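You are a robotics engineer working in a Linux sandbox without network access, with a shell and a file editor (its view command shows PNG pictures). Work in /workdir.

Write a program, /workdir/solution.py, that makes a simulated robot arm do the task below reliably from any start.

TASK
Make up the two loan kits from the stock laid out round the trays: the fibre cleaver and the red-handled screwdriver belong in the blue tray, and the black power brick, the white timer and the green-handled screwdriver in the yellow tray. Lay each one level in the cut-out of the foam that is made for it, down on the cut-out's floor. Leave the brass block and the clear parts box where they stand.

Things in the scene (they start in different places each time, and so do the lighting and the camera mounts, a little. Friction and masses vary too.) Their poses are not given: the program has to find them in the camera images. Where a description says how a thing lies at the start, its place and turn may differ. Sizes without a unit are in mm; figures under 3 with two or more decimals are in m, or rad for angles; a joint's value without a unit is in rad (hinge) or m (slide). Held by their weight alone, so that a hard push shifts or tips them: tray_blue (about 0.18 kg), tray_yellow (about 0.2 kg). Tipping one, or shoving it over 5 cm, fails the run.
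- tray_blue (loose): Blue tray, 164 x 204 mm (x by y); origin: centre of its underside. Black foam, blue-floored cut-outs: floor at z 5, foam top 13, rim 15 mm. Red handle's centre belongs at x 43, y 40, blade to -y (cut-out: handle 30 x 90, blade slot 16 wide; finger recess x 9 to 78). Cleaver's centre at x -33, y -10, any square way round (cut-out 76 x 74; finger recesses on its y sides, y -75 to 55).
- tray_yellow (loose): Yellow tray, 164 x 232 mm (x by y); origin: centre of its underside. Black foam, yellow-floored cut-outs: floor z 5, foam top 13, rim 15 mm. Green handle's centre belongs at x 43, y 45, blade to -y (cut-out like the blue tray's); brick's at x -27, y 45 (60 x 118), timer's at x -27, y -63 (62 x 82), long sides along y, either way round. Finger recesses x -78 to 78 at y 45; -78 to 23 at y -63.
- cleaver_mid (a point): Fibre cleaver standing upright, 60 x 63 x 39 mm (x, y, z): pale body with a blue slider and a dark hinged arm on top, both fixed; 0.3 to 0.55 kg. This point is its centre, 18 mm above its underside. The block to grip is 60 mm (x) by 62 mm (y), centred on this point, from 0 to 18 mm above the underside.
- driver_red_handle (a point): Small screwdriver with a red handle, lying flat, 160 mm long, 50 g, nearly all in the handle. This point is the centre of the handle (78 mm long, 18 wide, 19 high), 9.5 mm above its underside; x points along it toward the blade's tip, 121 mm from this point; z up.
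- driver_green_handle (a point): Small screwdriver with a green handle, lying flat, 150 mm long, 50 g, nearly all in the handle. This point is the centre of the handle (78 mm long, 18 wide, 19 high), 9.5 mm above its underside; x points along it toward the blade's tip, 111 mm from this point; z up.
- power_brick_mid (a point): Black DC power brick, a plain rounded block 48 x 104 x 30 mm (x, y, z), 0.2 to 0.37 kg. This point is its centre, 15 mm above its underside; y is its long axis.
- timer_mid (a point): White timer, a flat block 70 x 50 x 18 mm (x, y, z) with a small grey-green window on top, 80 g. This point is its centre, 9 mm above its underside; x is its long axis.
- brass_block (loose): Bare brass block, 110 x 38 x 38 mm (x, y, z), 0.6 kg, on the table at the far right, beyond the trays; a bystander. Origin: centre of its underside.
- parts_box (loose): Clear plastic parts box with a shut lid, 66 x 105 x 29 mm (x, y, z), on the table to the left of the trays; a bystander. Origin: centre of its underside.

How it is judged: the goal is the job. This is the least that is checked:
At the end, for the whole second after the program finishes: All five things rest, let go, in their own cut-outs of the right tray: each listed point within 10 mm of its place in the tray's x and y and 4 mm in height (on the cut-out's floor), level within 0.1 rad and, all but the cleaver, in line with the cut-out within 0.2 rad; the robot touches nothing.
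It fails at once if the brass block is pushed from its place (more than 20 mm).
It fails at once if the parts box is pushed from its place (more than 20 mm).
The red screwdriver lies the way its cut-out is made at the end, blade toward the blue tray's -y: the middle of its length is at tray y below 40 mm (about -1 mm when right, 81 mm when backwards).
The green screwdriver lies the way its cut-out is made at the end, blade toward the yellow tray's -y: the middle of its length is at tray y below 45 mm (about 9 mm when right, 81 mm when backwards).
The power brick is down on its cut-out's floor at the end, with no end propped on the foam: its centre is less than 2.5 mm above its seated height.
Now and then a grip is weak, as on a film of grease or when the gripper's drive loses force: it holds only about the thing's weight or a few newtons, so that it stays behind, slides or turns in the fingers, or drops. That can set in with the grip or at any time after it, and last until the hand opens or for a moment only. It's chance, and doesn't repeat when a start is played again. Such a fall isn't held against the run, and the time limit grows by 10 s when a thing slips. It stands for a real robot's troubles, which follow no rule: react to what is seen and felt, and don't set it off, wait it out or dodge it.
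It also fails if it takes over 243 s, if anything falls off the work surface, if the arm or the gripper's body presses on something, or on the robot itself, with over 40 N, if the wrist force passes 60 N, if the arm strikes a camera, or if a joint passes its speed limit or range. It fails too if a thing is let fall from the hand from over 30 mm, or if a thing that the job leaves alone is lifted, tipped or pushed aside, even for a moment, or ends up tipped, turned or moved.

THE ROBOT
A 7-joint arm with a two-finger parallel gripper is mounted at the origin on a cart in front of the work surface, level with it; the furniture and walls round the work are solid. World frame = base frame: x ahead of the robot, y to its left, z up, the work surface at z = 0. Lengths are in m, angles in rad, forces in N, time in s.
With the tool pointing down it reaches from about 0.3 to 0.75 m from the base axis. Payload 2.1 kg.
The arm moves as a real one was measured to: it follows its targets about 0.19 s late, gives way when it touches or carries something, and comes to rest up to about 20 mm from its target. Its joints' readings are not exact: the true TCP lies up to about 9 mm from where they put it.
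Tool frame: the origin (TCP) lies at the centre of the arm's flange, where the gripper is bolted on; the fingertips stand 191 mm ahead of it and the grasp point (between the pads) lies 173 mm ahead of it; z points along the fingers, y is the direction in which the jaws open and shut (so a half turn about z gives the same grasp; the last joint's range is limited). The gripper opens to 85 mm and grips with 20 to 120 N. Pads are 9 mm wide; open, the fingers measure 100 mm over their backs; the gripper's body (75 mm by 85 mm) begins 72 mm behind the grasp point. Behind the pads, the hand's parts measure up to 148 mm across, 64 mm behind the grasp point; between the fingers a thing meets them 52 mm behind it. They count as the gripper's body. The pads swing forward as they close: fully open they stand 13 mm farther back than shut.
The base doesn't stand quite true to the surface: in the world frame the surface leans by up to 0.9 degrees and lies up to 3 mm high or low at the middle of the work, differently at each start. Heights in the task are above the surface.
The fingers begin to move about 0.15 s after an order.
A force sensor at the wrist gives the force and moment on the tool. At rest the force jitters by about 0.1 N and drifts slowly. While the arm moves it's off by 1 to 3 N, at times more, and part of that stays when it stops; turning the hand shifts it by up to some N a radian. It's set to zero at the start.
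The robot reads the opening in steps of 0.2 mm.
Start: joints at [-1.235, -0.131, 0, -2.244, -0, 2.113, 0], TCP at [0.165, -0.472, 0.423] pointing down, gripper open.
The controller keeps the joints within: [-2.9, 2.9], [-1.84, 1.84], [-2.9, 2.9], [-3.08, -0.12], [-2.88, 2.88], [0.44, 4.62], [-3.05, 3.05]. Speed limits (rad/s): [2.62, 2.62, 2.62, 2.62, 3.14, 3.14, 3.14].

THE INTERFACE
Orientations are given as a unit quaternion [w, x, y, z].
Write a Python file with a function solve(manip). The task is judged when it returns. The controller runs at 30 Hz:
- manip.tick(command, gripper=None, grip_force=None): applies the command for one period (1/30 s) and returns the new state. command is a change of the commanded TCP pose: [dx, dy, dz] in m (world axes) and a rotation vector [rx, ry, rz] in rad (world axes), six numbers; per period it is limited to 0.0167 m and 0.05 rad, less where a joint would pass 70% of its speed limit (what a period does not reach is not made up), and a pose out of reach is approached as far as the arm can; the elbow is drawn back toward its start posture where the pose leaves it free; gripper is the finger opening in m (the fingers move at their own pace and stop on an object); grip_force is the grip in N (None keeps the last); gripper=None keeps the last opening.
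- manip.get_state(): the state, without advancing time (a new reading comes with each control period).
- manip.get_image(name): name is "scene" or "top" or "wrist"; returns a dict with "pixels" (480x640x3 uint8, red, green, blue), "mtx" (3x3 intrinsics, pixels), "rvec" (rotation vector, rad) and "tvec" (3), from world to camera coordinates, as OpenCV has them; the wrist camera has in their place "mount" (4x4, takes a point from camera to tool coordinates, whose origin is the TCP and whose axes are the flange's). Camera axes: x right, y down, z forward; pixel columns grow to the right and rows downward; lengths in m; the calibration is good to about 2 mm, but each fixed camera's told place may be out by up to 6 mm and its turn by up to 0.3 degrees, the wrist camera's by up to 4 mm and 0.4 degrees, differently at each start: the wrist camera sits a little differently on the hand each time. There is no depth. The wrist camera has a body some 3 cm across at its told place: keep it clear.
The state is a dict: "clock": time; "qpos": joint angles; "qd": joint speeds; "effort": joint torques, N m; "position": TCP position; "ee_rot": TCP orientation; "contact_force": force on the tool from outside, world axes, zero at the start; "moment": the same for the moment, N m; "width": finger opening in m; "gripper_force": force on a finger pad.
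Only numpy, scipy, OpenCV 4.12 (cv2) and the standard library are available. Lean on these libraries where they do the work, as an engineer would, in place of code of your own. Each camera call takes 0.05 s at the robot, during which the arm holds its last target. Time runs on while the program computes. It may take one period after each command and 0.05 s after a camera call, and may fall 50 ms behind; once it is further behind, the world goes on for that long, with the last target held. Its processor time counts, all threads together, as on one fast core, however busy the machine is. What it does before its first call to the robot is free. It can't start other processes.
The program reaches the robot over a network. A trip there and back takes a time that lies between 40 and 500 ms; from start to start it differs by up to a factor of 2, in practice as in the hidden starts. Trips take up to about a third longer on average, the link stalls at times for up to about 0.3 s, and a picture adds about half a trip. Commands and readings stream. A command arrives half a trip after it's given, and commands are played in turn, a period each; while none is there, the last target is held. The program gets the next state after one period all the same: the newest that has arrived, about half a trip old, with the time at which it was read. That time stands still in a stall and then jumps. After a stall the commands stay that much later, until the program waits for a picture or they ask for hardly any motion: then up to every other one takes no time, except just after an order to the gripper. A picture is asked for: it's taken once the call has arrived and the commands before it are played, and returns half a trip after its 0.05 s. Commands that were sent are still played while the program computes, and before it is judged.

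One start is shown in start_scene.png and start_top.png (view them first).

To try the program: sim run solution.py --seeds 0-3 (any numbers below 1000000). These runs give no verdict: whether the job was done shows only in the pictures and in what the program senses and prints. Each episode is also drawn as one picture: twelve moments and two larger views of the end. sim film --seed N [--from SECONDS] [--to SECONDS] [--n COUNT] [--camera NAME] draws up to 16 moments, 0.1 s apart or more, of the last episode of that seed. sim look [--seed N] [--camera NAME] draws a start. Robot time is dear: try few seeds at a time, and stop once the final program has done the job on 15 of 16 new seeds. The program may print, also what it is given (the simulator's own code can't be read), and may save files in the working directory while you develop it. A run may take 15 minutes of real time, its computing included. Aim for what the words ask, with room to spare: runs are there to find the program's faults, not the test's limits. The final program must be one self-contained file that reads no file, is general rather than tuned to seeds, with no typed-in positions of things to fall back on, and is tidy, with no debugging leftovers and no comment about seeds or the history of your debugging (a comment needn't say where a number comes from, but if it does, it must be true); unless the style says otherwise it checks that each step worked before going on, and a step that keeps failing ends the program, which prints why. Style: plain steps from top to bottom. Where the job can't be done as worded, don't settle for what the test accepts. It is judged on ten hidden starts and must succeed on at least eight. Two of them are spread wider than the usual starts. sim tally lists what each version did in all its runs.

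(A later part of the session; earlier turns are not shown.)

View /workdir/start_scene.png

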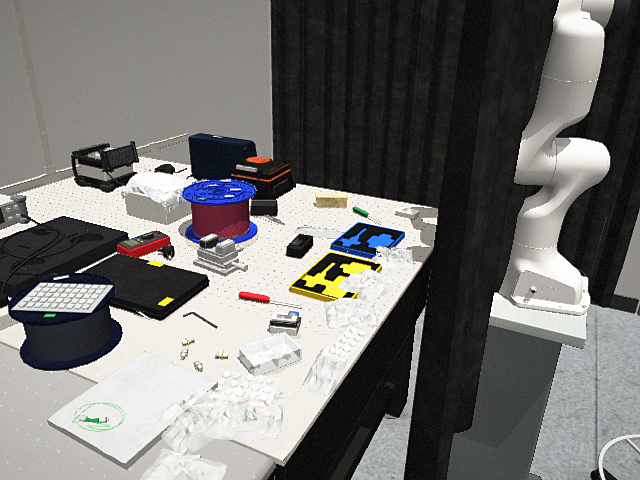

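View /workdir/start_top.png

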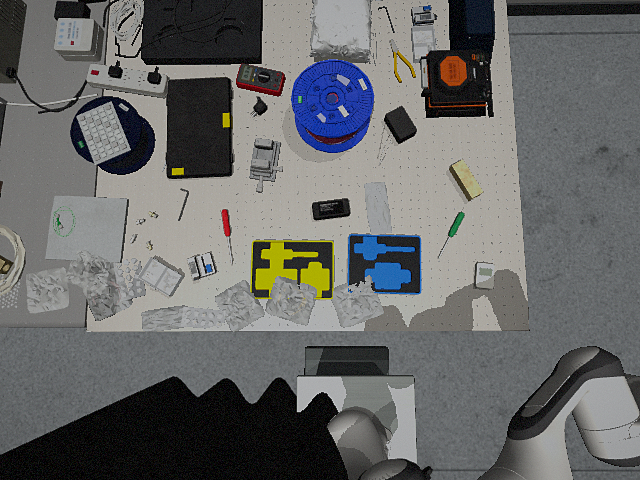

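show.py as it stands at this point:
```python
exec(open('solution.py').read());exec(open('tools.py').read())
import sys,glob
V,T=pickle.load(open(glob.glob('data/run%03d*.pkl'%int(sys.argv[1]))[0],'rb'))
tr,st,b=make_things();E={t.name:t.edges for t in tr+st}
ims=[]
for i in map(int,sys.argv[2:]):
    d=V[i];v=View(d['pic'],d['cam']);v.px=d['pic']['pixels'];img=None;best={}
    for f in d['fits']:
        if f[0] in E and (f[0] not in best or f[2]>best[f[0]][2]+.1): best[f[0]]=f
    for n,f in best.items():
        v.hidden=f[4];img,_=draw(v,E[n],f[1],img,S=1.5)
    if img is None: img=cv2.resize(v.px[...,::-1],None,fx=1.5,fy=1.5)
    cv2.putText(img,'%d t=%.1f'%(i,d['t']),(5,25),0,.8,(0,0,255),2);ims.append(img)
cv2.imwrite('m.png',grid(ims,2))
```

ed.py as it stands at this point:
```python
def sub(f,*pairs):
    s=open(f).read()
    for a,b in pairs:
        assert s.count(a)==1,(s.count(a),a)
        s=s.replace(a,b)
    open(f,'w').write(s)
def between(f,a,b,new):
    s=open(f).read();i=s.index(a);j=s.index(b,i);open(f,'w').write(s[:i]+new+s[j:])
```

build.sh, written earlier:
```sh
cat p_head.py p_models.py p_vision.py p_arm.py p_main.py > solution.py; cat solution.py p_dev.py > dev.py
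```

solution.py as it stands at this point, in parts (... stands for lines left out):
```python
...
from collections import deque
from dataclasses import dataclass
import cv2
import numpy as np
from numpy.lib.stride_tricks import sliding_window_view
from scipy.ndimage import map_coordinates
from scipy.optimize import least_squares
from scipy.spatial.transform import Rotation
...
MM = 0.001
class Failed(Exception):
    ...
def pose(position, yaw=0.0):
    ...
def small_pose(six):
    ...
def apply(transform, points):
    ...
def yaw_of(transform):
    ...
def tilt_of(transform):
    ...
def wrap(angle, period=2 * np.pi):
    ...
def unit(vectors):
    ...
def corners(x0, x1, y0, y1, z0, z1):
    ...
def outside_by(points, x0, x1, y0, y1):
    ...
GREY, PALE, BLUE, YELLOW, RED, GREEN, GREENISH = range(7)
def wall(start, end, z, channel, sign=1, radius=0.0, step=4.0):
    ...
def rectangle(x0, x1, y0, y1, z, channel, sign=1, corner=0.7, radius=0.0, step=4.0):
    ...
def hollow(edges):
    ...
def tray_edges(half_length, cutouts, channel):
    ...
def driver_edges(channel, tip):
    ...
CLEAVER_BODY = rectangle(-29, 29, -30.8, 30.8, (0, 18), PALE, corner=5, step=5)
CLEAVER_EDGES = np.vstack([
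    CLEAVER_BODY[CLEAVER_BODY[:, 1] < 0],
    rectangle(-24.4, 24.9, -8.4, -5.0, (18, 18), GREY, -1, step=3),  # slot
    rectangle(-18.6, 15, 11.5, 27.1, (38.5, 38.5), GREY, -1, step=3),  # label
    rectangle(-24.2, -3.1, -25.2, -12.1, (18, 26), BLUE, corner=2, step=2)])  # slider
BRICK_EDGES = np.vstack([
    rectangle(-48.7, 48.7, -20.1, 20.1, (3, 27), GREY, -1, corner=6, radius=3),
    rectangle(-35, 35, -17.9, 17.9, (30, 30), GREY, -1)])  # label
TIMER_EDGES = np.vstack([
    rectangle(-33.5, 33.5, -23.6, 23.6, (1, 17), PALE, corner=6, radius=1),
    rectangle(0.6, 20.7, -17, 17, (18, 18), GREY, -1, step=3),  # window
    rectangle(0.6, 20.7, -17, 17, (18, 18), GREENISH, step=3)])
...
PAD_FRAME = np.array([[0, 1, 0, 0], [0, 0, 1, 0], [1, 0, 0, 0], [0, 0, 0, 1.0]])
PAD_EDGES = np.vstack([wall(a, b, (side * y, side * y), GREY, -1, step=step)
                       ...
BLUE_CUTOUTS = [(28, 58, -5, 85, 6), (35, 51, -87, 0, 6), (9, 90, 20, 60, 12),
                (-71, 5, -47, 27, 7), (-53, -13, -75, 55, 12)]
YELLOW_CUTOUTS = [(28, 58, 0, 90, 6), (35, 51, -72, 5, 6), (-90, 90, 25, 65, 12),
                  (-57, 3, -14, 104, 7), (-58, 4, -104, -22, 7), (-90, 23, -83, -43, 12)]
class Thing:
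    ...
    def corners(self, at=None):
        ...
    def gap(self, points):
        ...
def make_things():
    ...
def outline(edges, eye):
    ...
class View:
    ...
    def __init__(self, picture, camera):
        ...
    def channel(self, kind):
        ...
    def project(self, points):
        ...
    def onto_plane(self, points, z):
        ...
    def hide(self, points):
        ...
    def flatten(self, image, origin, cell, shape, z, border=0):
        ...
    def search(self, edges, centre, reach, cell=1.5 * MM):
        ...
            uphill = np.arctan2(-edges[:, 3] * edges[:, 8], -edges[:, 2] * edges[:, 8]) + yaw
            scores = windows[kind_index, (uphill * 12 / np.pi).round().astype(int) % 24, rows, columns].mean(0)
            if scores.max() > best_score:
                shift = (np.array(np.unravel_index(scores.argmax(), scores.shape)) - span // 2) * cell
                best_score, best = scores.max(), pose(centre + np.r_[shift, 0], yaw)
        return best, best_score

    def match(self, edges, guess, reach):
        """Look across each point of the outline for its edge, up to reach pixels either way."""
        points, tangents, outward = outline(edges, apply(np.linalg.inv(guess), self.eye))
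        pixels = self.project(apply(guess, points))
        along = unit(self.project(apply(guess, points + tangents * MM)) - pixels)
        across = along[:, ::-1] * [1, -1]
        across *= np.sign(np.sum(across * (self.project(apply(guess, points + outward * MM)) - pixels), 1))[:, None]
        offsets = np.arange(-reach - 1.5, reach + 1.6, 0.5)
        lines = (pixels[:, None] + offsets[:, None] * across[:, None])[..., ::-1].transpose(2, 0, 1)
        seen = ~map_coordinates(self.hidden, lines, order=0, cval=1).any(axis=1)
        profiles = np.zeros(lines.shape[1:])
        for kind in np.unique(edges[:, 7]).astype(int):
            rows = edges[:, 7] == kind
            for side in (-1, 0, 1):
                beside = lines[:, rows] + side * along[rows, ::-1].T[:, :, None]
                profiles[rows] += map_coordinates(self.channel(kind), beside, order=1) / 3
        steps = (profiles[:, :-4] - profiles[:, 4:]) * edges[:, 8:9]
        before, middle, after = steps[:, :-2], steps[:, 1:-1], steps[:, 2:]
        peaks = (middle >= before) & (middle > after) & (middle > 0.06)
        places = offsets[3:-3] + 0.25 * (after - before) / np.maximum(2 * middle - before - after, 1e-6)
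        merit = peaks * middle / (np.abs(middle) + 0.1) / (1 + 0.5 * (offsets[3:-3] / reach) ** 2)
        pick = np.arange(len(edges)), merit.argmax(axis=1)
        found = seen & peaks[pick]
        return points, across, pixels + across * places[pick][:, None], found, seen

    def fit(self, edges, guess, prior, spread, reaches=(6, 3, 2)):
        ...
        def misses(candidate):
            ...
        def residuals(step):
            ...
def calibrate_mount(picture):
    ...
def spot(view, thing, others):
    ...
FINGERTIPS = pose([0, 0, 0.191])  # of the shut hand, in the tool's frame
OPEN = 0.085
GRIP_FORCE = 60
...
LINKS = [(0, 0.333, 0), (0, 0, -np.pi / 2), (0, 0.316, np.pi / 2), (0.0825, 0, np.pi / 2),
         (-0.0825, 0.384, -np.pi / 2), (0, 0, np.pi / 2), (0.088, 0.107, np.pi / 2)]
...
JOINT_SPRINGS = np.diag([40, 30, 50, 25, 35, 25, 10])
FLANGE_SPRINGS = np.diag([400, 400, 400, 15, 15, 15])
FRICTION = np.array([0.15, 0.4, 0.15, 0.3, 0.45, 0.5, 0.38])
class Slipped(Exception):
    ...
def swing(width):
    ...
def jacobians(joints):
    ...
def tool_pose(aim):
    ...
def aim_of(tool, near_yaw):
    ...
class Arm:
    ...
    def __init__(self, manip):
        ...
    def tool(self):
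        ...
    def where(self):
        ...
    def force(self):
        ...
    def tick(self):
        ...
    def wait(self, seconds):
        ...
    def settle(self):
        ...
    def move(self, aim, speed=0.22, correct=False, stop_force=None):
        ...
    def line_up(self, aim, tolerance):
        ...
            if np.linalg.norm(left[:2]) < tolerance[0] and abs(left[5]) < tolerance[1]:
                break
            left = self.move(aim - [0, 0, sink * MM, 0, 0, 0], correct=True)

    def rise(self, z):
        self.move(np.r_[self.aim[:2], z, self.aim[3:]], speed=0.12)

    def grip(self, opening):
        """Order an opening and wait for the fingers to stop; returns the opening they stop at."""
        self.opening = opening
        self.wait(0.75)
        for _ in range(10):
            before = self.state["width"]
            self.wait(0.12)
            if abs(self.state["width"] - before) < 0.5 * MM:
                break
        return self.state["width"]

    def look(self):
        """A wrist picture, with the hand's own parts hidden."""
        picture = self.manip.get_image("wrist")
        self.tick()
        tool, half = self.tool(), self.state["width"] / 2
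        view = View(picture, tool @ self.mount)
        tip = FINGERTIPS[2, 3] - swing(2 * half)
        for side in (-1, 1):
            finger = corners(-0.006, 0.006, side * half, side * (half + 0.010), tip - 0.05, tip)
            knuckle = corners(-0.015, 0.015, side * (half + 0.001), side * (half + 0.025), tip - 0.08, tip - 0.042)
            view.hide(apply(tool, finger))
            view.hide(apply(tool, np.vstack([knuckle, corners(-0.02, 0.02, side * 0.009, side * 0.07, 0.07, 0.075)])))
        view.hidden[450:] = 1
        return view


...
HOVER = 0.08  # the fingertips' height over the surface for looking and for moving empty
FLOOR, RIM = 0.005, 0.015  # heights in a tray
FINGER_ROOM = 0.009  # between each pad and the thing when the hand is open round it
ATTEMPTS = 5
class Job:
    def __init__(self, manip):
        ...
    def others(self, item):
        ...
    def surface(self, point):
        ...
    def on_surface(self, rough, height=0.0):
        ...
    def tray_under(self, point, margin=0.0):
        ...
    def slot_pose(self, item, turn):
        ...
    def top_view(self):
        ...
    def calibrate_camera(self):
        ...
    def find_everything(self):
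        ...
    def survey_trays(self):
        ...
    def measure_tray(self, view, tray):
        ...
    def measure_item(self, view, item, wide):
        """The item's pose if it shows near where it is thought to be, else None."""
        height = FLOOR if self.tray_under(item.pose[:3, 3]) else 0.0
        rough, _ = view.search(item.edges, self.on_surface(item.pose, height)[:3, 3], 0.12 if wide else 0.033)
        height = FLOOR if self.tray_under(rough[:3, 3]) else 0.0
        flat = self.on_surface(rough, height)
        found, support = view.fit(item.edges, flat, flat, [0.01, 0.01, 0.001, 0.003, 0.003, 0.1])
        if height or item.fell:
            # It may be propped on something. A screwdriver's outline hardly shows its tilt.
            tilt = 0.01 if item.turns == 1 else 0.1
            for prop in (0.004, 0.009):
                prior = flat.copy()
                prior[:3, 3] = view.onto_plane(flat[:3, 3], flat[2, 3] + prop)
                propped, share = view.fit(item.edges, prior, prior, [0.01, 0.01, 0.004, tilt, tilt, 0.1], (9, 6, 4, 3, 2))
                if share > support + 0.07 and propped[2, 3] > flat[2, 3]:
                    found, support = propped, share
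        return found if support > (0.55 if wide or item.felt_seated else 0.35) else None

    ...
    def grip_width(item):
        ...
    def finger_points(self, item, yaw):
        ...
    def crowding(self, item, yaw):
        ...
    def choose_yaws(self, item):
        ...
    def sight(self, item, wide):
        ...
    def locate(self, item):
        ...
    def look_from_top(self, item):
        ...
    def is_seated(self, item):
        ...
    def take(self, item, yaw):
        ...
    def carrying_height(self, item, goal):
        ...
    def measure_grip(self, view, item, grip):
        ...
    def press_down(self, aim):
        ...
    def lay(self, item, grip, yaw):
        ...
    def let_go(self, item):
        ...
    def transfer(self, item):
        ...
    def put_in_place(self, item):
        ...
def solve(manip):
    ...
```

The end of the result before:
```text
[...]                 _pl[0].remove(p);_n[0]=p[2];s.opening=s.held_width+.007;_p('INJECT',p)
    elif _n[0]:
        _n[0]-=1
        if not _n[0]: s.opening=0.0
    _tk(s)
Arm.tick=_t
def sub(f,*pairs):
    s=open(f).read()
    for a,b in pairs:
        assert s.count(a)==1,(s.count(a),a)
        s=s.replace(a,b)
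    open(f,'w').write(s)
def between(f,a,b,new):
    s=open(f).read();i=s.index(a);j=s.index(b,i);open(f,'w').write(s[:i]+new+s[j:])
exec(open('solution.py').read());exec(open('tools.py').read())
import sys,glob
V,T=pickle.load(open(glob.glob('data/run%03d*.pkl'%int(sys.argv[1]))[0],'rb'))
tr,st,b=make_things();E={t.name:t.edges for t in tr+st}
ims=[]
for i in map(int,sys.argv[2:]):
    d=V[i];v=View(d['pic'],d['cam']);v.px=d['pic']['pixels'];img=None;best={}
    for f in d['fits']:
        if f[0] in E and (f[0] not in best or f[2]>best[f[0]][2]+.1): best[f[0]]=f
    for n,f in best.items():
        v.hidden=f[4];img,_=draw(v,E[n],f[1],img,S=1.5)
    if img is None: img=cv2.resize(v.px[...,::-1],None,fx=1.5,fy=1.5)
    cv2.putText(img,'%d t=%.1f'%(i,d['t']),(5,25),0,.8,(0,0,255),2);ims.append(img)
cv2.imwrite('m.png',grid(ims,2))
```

```bash
cd /workdir && ls data; python3 show.py 10 7 8 9 10; cat tools.py replay.py t6.py; grep -n "green\|v7\|v8\|v9\|v10" data/run010*.log | head -50
```

View /workdir/m.png

```text
M.pkl
R.pkl
id0.npy
id1.npy
inj0_109433360
probe.pkl
probe2.pkl
run000_482.4.log
run000_482.4.pkl
run001_482.4.log
run001_482.4.pkl
run002_6356.log
run002_6356.pkl
run003_2698.log
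run003_2698.pkl
run004_3075.log
run004_3075.pkl
run005_3360.log
run005_3360.pkl
run006_9366.log
run006_9366.pkl
run007_485.log
run007_485.pkl
run008_4988.log
run008_4988.pkl
run009_8308.log
run009_8308.pkl
run010_9366.log
run010_9366.pkl
import pickle
def wview(im,s,mount=None):
    q=s['ee_rot'];T=np.eye(4);T[:3,:3]=Rotation.from_quat([*q[1:],q[0]]).as_matrix();T[:3,3]=s['position']
    v=View(im,T@(im['mount'] if mount is None else mount));v.tool=T;v.px=im['pixels'];return v
def draw(v,edges,T,img=None,S=3,g=.6):
    if img is None:
        img=cv2.resize((255*(v.px[...,::-1]/255.)**g).astype('u1'),None,fx=S,fy=S,interpolation=cv2.INTER_CUBIC)
        img[cv2.resize(v.hidden,None,fx=S,fy=S)>0,0]=120
    pts,ac,tg,found,seen=v.match(edges,T,2);uv=v.project(apply(T,pts))
    for p,t,f,s in zip(uv,tg,found,seen):
        cv2.circle(img,tuple(np.clip(((p+.5)*S-.5).round(),-1e4,1e4).astype(int)),2,(0,255,0) if f and np.linalg.norm(p-t)<1.2 else (0,0,255) if s else (255,0,255),-1)
    return img,uv
def crop(img,uv,h,S=3):
    c=(uv.mean(0)*S).astype(int);img=cv2.copyMakeBorder(img,h,h,h,h,0);c=np.clip(c,0,[640*S-1,480*S-1]);return img[c[1]:c[1]+2*h,c[0]:c[0]+2*h]
def grid(ims,n):
    ims=list(ims)
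    while len(ims)%n: ims.append(ims[0]*0)
    return np.vstack([np.hstack(ims[i:i+n]) for i in range(0,len(ims),n)])
np.set_printoptions(precision=1,suppress=True,linewidth=190)
exec(open('solution.py').read());exec(open('tools.py').read())
import sys,glob
for run,ids in ((0,(8,13,20,22)),(1,(8,10,13,16,19,22,24,20,17))):
  V,T=pickle.load(open(glob.glob('data/run%03d*.pkl'%run)[0],'rb'))
  for i in ids:
    j=Job.__new__(Job);j.trays,j.stock,j.block=make_things();d=V[i];v=View(d['pic'],d['cam']);v.hidden=d['fits'][0][4]
    for e in V[:i+1]:
        for f in e['fits']:
            for t in j.trays+j.stock:
                if t.name==f[0]: t.pose=f[1]
    feet=np.vstack([apply(t.pose,corners(-.03,.03,-.03,.03,0,0)) for t in j.trays]);j.plane=np.linalg.lstsq(np.c_[feet[:,:2],np.ones(16)],feet[:,2],rcond=None)[0]
    it=next(t for t in j.stock if t.name==d['fits'][-1][0]);it.felt_seated=True
    sup=[];of=v.fit
    def fit(*a): r=of(*a);sup.append(round(float(r[1]),2));return r
    v.fit=fit;it.pose=j.measure_item(v,it,.033)
    o=min((np.linalg.inv(j.slot_pose(it,k))@it.pose for k in range(it.turns)),key=lambda o:abs(yaw_of(o)))
    print(run,i,it.name,sup,j.is_seated(it),o[:3,3]*1e3,cv2.Rodrigues(o[:3,:3])[0].ravel()*1e3)
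exec(open('solution.py').read().replace("> (0.4 if thing.cutouts else 0.6):","> (0.4 if thing.cutouts else 2):").replace("    return max(found, key","    ALL.append(found)\n    return max(found, key").replace("np.array([0.26, -0.62]), (275, 650)","np.array([0.24, -0.64]), (310, 680)"));exec(open('tools.py').read())
from multiprocessing import Pool
np.set_printoptions(precision=2)
im=pickle.load(open('data/probe.pkl','rb'))['img'][0][1]
cam=np.linalg.inv(small_pose(np.r_[im['tvec'],im['rvec']]))
ALL=[]
def f(s):
    im['pixels']=cv2.imread(f'tops/{s}.png')[...,::-1];v=View(im,cam);tr,st,b=make_things();done=[];o=[]
    for th in tr+[b]+st:
        th.pose,x=spot(v,th,done);done.append(th);F=ALL[-1]
        same=[np.linalg.norm(p[:2,3]-th.pose[:2,3])<.03 for p,_ in F]
        o.append([x,max([0]+[y for (p,y),m in zip(F,same) if not m]),same.index(True),yaw_of(th.pose),*th.pose[:2,3]])
    return o
A=np.array(Pool(4).map(f,range(160)))
print('min best',A[...,0].min(0));print('max false',A[...,1].max(0));print('min margin',(A[...,0]-A[...,1]).min(0),(A[...,0]-A[...,1]).argmin(0));print('worst rank',A[...,2].max(0),A[...,2].argmax(0))
print('yaw range',np.abs(wrap(A[...,3]-[0,0,0,np.pi,np.pi,0,0,0])).max(0))
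print('max r',np.hypot(A[...,4],A[...,5]).max(0))
ims=[]
for k in (6,7):
  for s in np.argsort(A[:,k,0]-A[:,k,1])[:8]:
    print(k,s,A[s,k]);im['pixels']=cv2.imread(f'tops/{s}.png');v=View(im,cam);u=v.project(np.r_[A[s,k,4:6],.02]).astype(int)
    ims.append(cv2.resize(im['pixels'][u[1]-30:u[1]+30,u[0]-30:u[0]+30],(360,360),interpolation=cv2.INTER_CUBIC))
cv2.imwrite('m.png',grid(ims,4))
40:  44.3   search green screwdriver 0.63
41:  44.3   fit v7 green screwdriver sup 0.77 [ 699.9 -210.1    5.2] d [-0.1  0.3 -0.1] [-0.   0.4 -5.2]
47:  55.2   fit v8 green screwdriver sup 0.85 [ 517.1 -134.3   61.4] d [-0.9 -0.  -0.9] [ -0.1  -1.3 -17.8]
48:  55.2   fit v8 green screwdriver sup 0.85 [ 517.1 -134.3   61.4] d [-0.9 -0.  -0.9] [ -0.1  -1.3 -17.9]
49:  55.2   fit v8 green screwdriver sup 0.85 [ 517.1 -134.3   61.4] d [-0.9 -0.  -0.9] [ -0.1  -1.3 -17.9]
50:  55.2   fit v8 yellow tray sup 0.70 [472.7 -92.7   2.1] d [-2.1  1.2 -0.5] [0.9 2.  1.1]
52:  55.2   fit v8 yellow tray sup 0.74 [472.8 -92.8   2.3] d [-0.5 -0.2 -0.5] [-6.3  1.5  2.3]
61:  68.4   fit v9 green screwdriver sup 0.85 [ 510.9 -135.3   64.4] d [ 0.4 -0.1 -1.1] [-0.  -0.5  1.7]
62:  68.4   fit v9 green screwdriver sup 0.85 [ 510.9 -135.3   64.4] d [ 0.4 -0.1 -1.1] [-0.  -0.5  1.3]
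63:  68.4   fit v9 green screwdriver sup 0.85 [ 510.9 -135.2   64.4] d [ 0.4 -0.1 -1. ] [-0.  -0.4  2. ]
64:  68.4   fit v9 yellow tray sup 0.83 [472.9 -93.    2. ] d [ 0.2 -0.2 -0.1] [-2.2  7.6  1.4]
72:  79.3   fit v10 yellow tray sup 0.86 [474.6 -93.    2.1] d [1.6 0.1 0.1] [ 0.3  4.7 -3. ]
73:  79.3   search green screwdriver 0.74
74:  79.3   fit v10 green screwdriver sup 0.88 [516.8 -53.5   7.7] d [ 0.3  0.2 -0.2] [  0.   -0.3 -20.1]
75:  79.3   fit v10 green screwdriver sup 0.88 [516.8 -53.4   7.9] d [-1.1  0.7 -4. ] [  0.3  -3.1 -20.4]
76:  79.3   fit v10 green screwdriver sup 0.88 [516.8 -53.3   8.1] d [-2.7  1.3 -8.8] [  0.2  -4.3 -20.6]
77:  79.3 SEAT green screwdriver False [ 3.6 -2.8  1.6] [  -21.5    23.2 -3120.9]
83:  91.4   fit v11 green screwdriver sup 0.98 [515.5 -53.7  50.1] d [1.5 0.  1.1] [ 0.2  4.1 -0.4]
84:  91.4   fit v11 green screwdriver sup 0.98 [515.5 -53.7  50.1] d [1.5 0.  1.1] [ 0.2  4.1 -0.4]
85:  91.4   fit v11 green screwdriver sup 0.95 [515.5 -53.7  50.1] d [1.5 0.  1.1] [ 0.2  4.2 -0.4]
93:  99.2   search green screwdriver 0.79
94:  99.2   fit v12 green screwdriver sup 1.00 [521.7 -51.9   7.3] d [-0.2  0.7 -0.7] [ 0.   0.1 -3. ]
95:  99.2   fit v12 green screwdriver sup 1.00 [521.8 -51.7   6.9] d [-1.6  1.1 -5.1] [ 0.2  2.9 -2.8]
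96:  99.2   fit v12 green screwdriver sup 1.00 [521.8 -51.8   7.1] d [-3.   1.5 -9.8] [ 0.2  1.5 -2.9]
97:  99.2 SEAT green screwdriver True [2.8 1.1 0.2] [7.8 7.2 9.7]
98:  99.2 >> green screwdriver: seated
```

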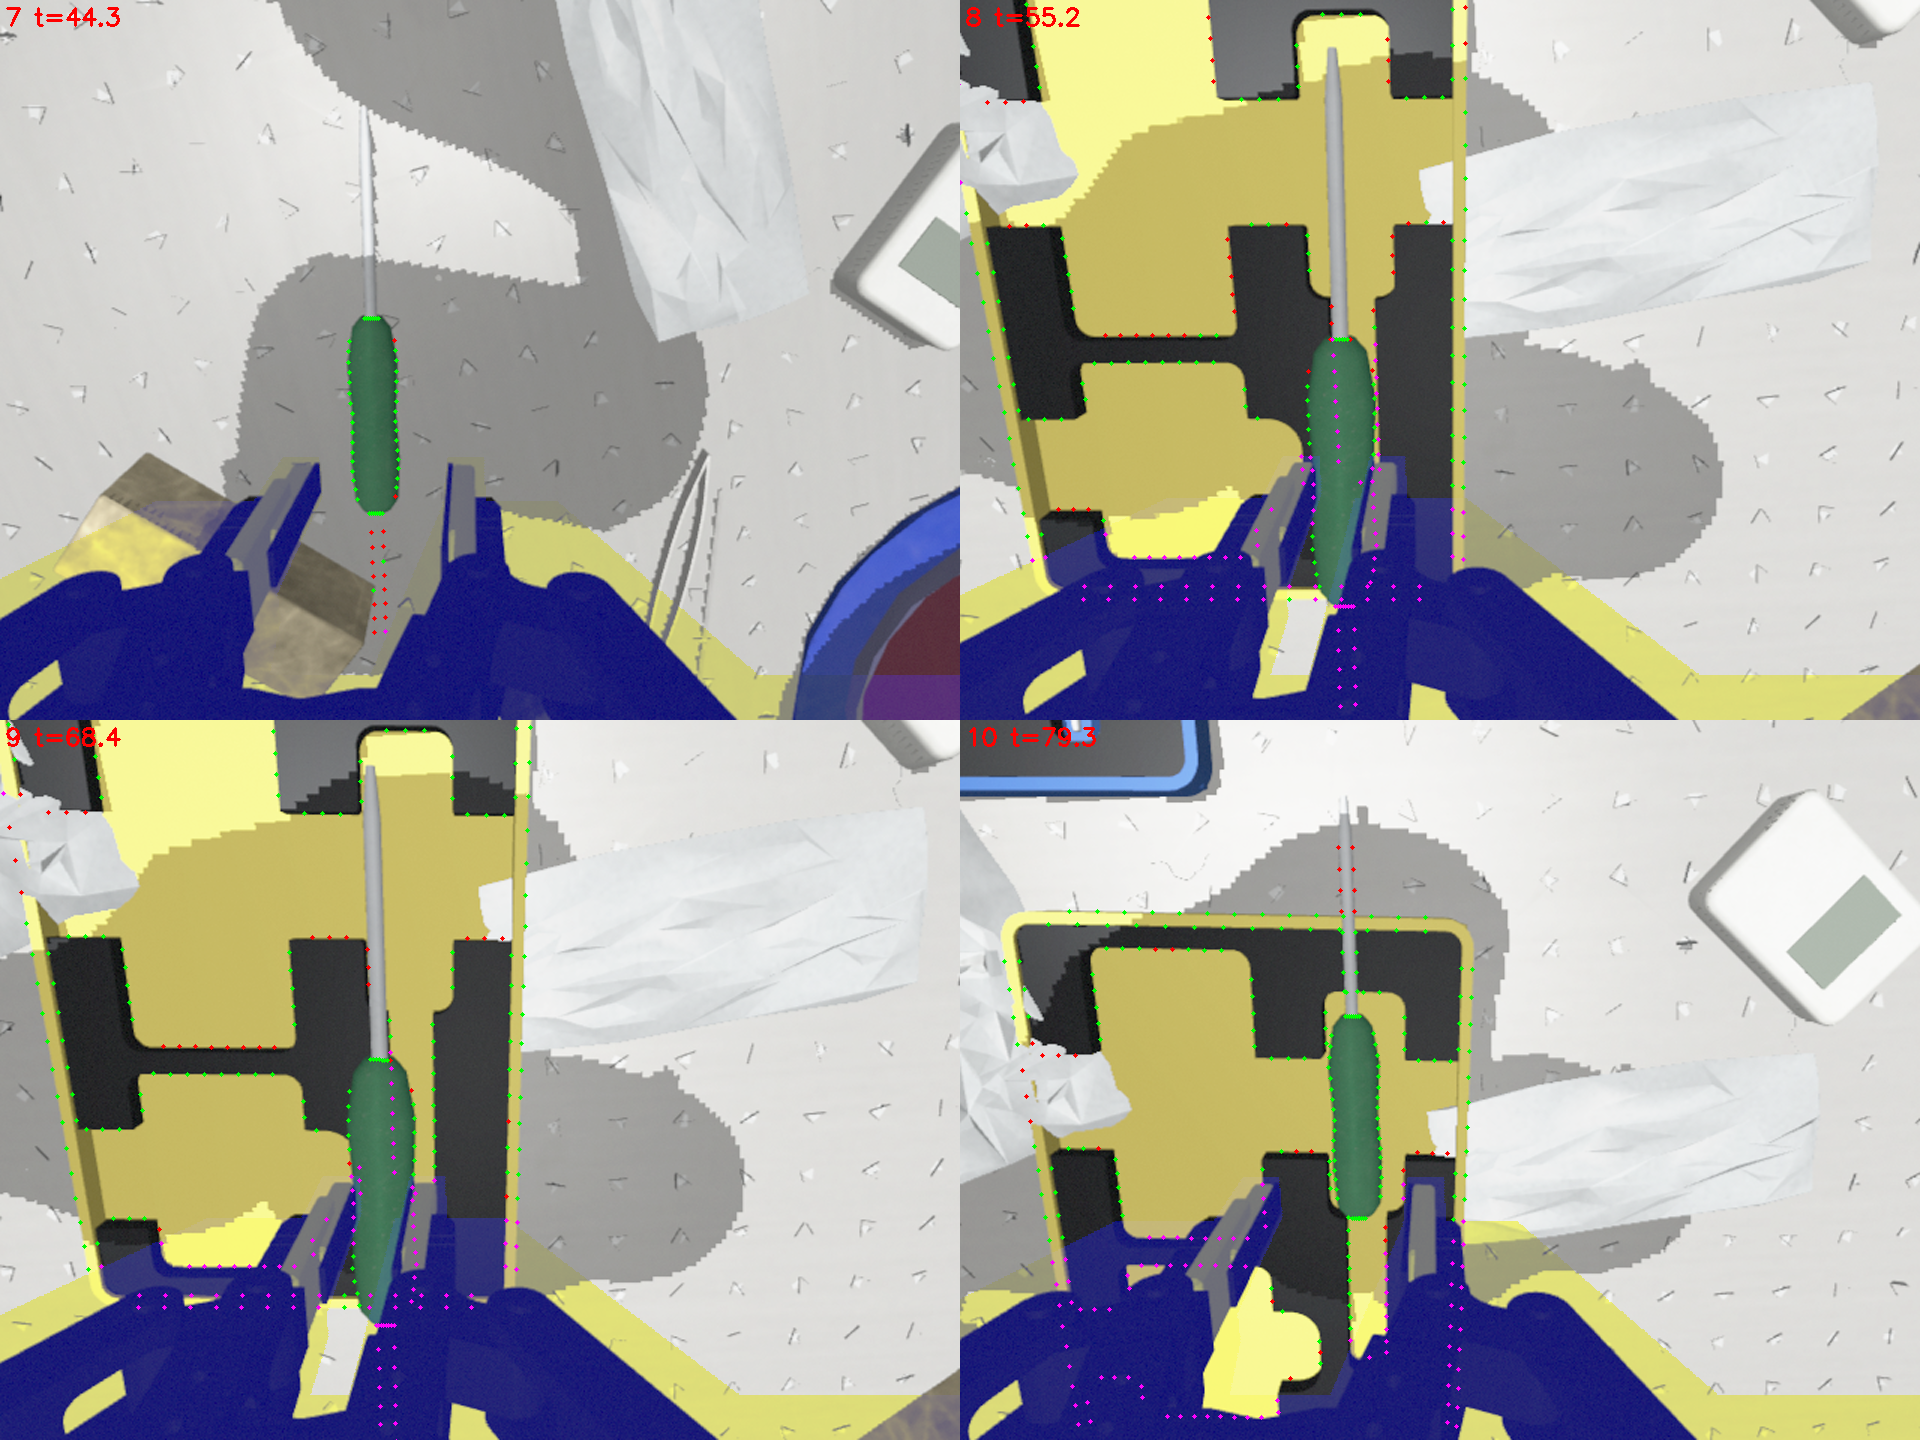

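```bash
cd /workdir && cat > e1.py <<'EOF'
from ed import *
sub('p_vision.py',('''    def match(self, edges, guess, reach):''','''    def blade_contrast(self, driver):
        """How clearly a thin line, lighter or darker than both its sides, runs along a screwdriver's blade."""
        points = np.array([[[x, y, 9.5] for x in range(44, 96, 2)] for y in (-4.5, 0, 4.5)]) * MM
        pixels = self.project(apply(driver, points))[..., ::-1].transpose(2, 0, 1)
        seen = ~map_coordinates(self.hidden, pixels, order=0, cval=1).any(axis=0)
        left, middle, right = map_coordinates(self.channel(PALE), pixels, order=1)
        ridge = (np.abs(middle - left) + np.abs(middle - right) - np.abs(left - right))[seen]
        return np.sum(ridge / (ridge + 0.2)) / max(seen.sum(), 10)

    def match(self, edges, guess, reach):'''))
sub('p_main.py',('''        flat = self.on_surface(rough, height)
''','''        flat = self.on_surface(rough, height)
        if item.turns == 1:
            # A handle looks alike from both ends: the blade tells them apart, or else the last sighting.
            ways = [flat @ pose([0, 0, 0], end + slant) for end in (0, np.pi) for slant in np.linspace(-0.08, 0.08, 17)]
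            flat = max(ways, key=lambda way: view.blade_contrast(way) + 0.05 * way[:3, 0] @ item.pose[:3, 0])
'''))
between('p_arm.py','    def grip(self, opening):','    def look(self):','''    def grip(self, opening):
        """Order an opening and wait until the fingers reach it or clamp something; returns where they stop."""
        self.opening = opening
        self.wait(0.3)
        for _ in range(20):
            before = self.state["width"]
            self.wait(0.12)
            width = self.state["width"]
            clamped = opening < width and self.state["gripper_force"] > 0.25 * GRIP_FORCE
            if (clamped or abs(width - opening) < 2 * MM) and abs(width - before) < 0.5 * MM:
                break
        return width

''')
EOF
python3 e1.py; sh build.sh
cat > t7.py <<'EOF'
exec(open('solution.py').read());exec(open('tools.py').read())
import glob,time
np.set_printoptions(precision=2)
for fn in sorted(glob.glob('data/run*.pkl')):
  V,T=pickle.load(open(fn,'rb'))
  for i,d in enumerate(V):
    F=[f for f in d['fits'] if 'screw' in f[0]]
    if not F or F[0][1][2,3]>.03: continue
    f=F[0];v=View(d['pic'],d['cam']);v.hidden=f[4];v.channel(PALE);t=time.time()
    c=np.array([[v.blade_contrast(f[3]@pose([0,0,0],e+s)) for s in np.linspace(-.08,.08,17)] for e in (0,np.pi)])
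    print(fn,i,f[0],'%.2f'%f[2],c.max(1),'%.3f'%(c[0].argmax()*.01-.08),'%.3f'%yaw_of(np.linalg.inv(f[3])@f[1]),'%.3f'%(time.time()-t))
EOF
python3 t7.py; grep -h "grip 0.0 " data/run00[2-9]*.log | cut -c1-40 | head -60
```

```text
data/run000_482.4.pkl 4 red screwdriver 0.97 [0.59 0.12] 0.030 0.005 0.010
data/run000_482.4.pkl 7 red screwdriver 0.94 [0.93 0.06] -0.010 -0.012 0.010
data/run000_482.4.pkl 8 red screwdriver 0.87 [0.93 0.07] 0.000 -0.003 0.009
data/run000_482.4.pkl 9 green screwdriver 0.97 [0.45 0.07] 0.000 -0.010 0.008
data/run000_482.4.pkl 10 green screwdriver 0.97 [0.43 0.07] 0.000 0.000 0.011
data/run000_482.4.pkl 11 green screwdriver 0.98 [0.42 0.07] 0.010 0.003 0.008
data/run000_482.4.pkl 13 green screwdriver 1.00 [0.89 0.13] 0.000 0.007 0.009
data/run001_482.4.pkl 4 red screwdriver 0.85 [0.69 0.07] 0.000 0.006 0.009
data/run001_482.4.pkl 7 red screwdriver 1.00 [0.93 0.11] 0.000 -0.014 0.008
data/run001_482.4.pkl 8 red screwdriver 1.00 [0.93 0.09] -0.010 -0.014 0.007
data/run001_482.4.pkl 10 red screwdriver 1.00 [0.92 0.07] -0.010 -0.015 0.006
data/run001_482.4.pkl 11 green screwdriver 0.85 [0.54 0.07] 0.000 -0.002 0.008
data/run001_482.4.pkl 13 green screwdriver 0.88 [0.91 0.19] 0.010 -0.003 0.005
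data/run002_6356.pkl 4 red screwdriver 0.87 [0.87 0.09] 0.060 0.003 0.010
data/run002_6356.pkl 6 red screwdriver 1.00 [0.93 0.08] 0.020 0.015 0.009
data/run002_6356.pkl 7 green screwdriver 0.88 [0.84 0.12] 0.070 0.013 0.009
data/run002_6356.pkl 9 green screwdriver 0.98 [0.9  0.07] 0.000 0.011 0.009
data/run003_2698.pkl 4 red screwdriver 0.84 [0.52 0.13] -0.030 0.008 0.006
data/run003_2698.pkl 6 red screwdriver 1.00 [0.92 0.07] 0.010 0.006 0.006
data/run003_2698.pkl 7 green screwdriver 0.81 [0.55 0.02] 0.020 0.007 0.005
data/run003_2698.pkl 9 green screwdriver 1.00 [0.9  0.09] 0.000 -0.017 0.006
data/run004_3075.pkl 4 red screwdriver 1.00 [0.66 0.05] 0.000 -0.012 0.006
data/run004_3075.pkl 6 red screwdriver 1.00 [0.92 0.03] 0.010 0.020 0.009
data/run004_3075.pkl 7 green screwdriver 0.91 [0.53 0.1 ] -0.020 -0.000 0.008
data/run004_3075.pkl 9 green screwdriver 1.00 [0.89 0.05] 0.000 -0.010 0.009
data/run005_3360.pkl 4 red screwdriver 0.81 [0.65 0.11] 0.000 0.003 0.007
data/run005_3360.pkl 5 red screwdriver 0.84 [0.51 0.13] 0.010 -0.006 0.009
data/run005_3360.pkl 6 red screwdriver 0.85 [0.54 0.1 ] 0.010 -0.007 0.008
data/run005_3360.pkl 8 red screwdriver 1.00 [0.92 0.03] 0.010 0.014 0.009
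data/run005_3360.pkl 9 green screwdriver 0.81 [0.53 0.  ] 0.010 0.008 0.009
data/run005_3360.pkl 11 green screwdriver 1.00 [0.89 0.03] 0.000 0.009 0.006
data/run005_3360.pkl 17 green screwdriver 1.00 [0.89 0.11] 0.020 0.003 0.005
data/run007_485.pkl 4 red screwdriver 0.87 [0.81 0.07] 0.030 0.002 0.006
data/run007_485.pkl 6 red screwdriver 1.00 [0.92 0.07] 0.010 0.015 0.005
data/run007_485.pkl 7 green screwdriver 0.88 [0.67 0.08] 0.000 -0.012 0.005
data/run007_485.pkl 9 green screwdriver 1.00 [0.89 0.01] 0.000 -0.006 0.005
data/run008_4988.pkl 4 red screwdriver 0.85 [0.66 0.08] 0.000 0.018 0.008
data/run008_4988.pkl 6 red screwdriver 1.00 [0.93 0.13] 0.020 0.016 0.006
data/run008_4988.pkl 7 green screwdriver 0.89 [0.66 0.05] 0.010 0.003 0.005
data/run008_4988.pkl 9 green screwdriver 1.00 [0.91 0.08] 0.000 -0.022 0.005
data/run009_8308.pkl 4 red screwdriver 0.76 [0.43 0.05] -0.010 -0.008 0.011
data/run009_8308.pkl 6 red screwdriver 1.00 [0.92 0.01] 0.020 0.012 0.007
data/run009_8308.pkl 7 green screwdriver 0.83 [0.63 0.02] 0.030 0.010 0.009
data/run009_8308.pkl 9 green screwdriver 1.00 [0.89 0.03] -0.010 -0.017 0.008
data/run010_9366.pkl 4 red screwdriver 0.88 [0.58 0.06] -0.010 -0.002 0.005
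data/run010_9366.pkl 6 red screwdriver 1.00 [0.93 0.07] 0.000 0.008 0.005
data/run010_9366.pkl 7 green screwdriver 0.77 [0.07 0.62] 0.070 -0.005 0.005
data/run010_9366.pkl 10 green screwdriver 0.88 [0.82 0.06] -0.020 -0.020 0.005
data/run010_9366.pkl 12 green screwdriver 1.00 [0.88 0.14] 0.000 -0.003 0.005
  20.4 grip 0.0 15.1 g 62 off [ 0.2  0.1
  47.5 grip 0.0 15.1 g 62 off [-0.8 -1.1
  70.9 grip 0.0 45.8 g 65 off [-0.8  1.9
  97.1 grip 0.0 58.7 g 69 off [  0.3   0
 122.9 grip 0.0 47.1 g 65 off [-3.2  2.1
  24.0 grip 0.0 15.1 g 62 off [ 0.  -0.3
  50.8 grip 0.0 15.1 g 62 off [-1.8  2.5
  78.6 grip 0.0 45.8 g 64 off [ -1.7   0
 103.9 grip 0.0 56.8 g 69 off [-3.3 -0.5
 131.6 grip 0.0 47.3 g 64 off [-1.3  0.6
  23.3 grip 0.0 15.1 g 62 off [ 0.3  1.2
  49.4 grip 0.0 14.9 g 62 off [-1.  -0.6
  73.2 grip 0.0 45.8 g 65 off [ 0.6  1.7
  98.5 grip 0.0 58.6 g 70 off [-2.1  2.6
 124.1 grip 0.0 46.8 g 64 off [-2.8  0.7
  20.7 grip 0.0 14.9 g 62 off [-0.7  0.2
  38.7 grip 0.0 15.3 g 61 off [-1.3  0.6
  63.0 grip 0.0 15.3 g 62 off [-1.3  1.9
  89.8 grip 0.0 45.8 g 64 off [-0.2  0. 
 107.6 grip 0.0 49.1 g 60 off [-0.8  1.5
 137.6 grip 0.0 58.6 g 69 off [  0.4  -0
 160.3 grip 0.0 58.6 g 66 off [-1.6  1.9
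 189.7 grip 0.0 47.1 g 66 off [ -2.1   0
  20.2 grip 0.0 15.1 g 62 off [ -0.5   0
  43.4 grip 0.0 14.8 g 61 off [ -1.8  -1
  66.6 grip 0.0 45.6 g 64 off [-0.6 -0.2
  87.9 grip 0.0 56.6 g 70 off [-1.9  0.2
 112.2 grip 0.0 46.8 g 65 off [-1.   0.6
  20.3 grip 0.0 18.0 g 7 off [ -1.9   1.
  43.8 grip 0.0 15.1 g 62 off [ -0.3  -0
  67.5 grip 0.0 45.8 g 64 off [ 0.   0.3
  91.4 grip 0.0 61.3 g 15 off [-0.  -0.6
 115.2 grip 0.0 47.0 g 65 off [-2.8 -0.5
  21.8 grip 0.0 15.1 g 62 off [ 0.1 -0. 
  48.4 grip 0.0 15.1 g 62 off [-0.6  0.5
  74.7 grip 0.0 45.8 g 64 off [-0.1  0.6
  89.6 grip 0.0 45.8 g 64 off [ 0.8  1.2
 116.0 grip 0.0 80.0 g 0 off [ 1.  -1.7 
 129.5 grip 0.0 58.6 g 70 off [ 0.7  0.7
 156.7 grip 0.0 47.0 g 65 off [ 0.  -1.5
```

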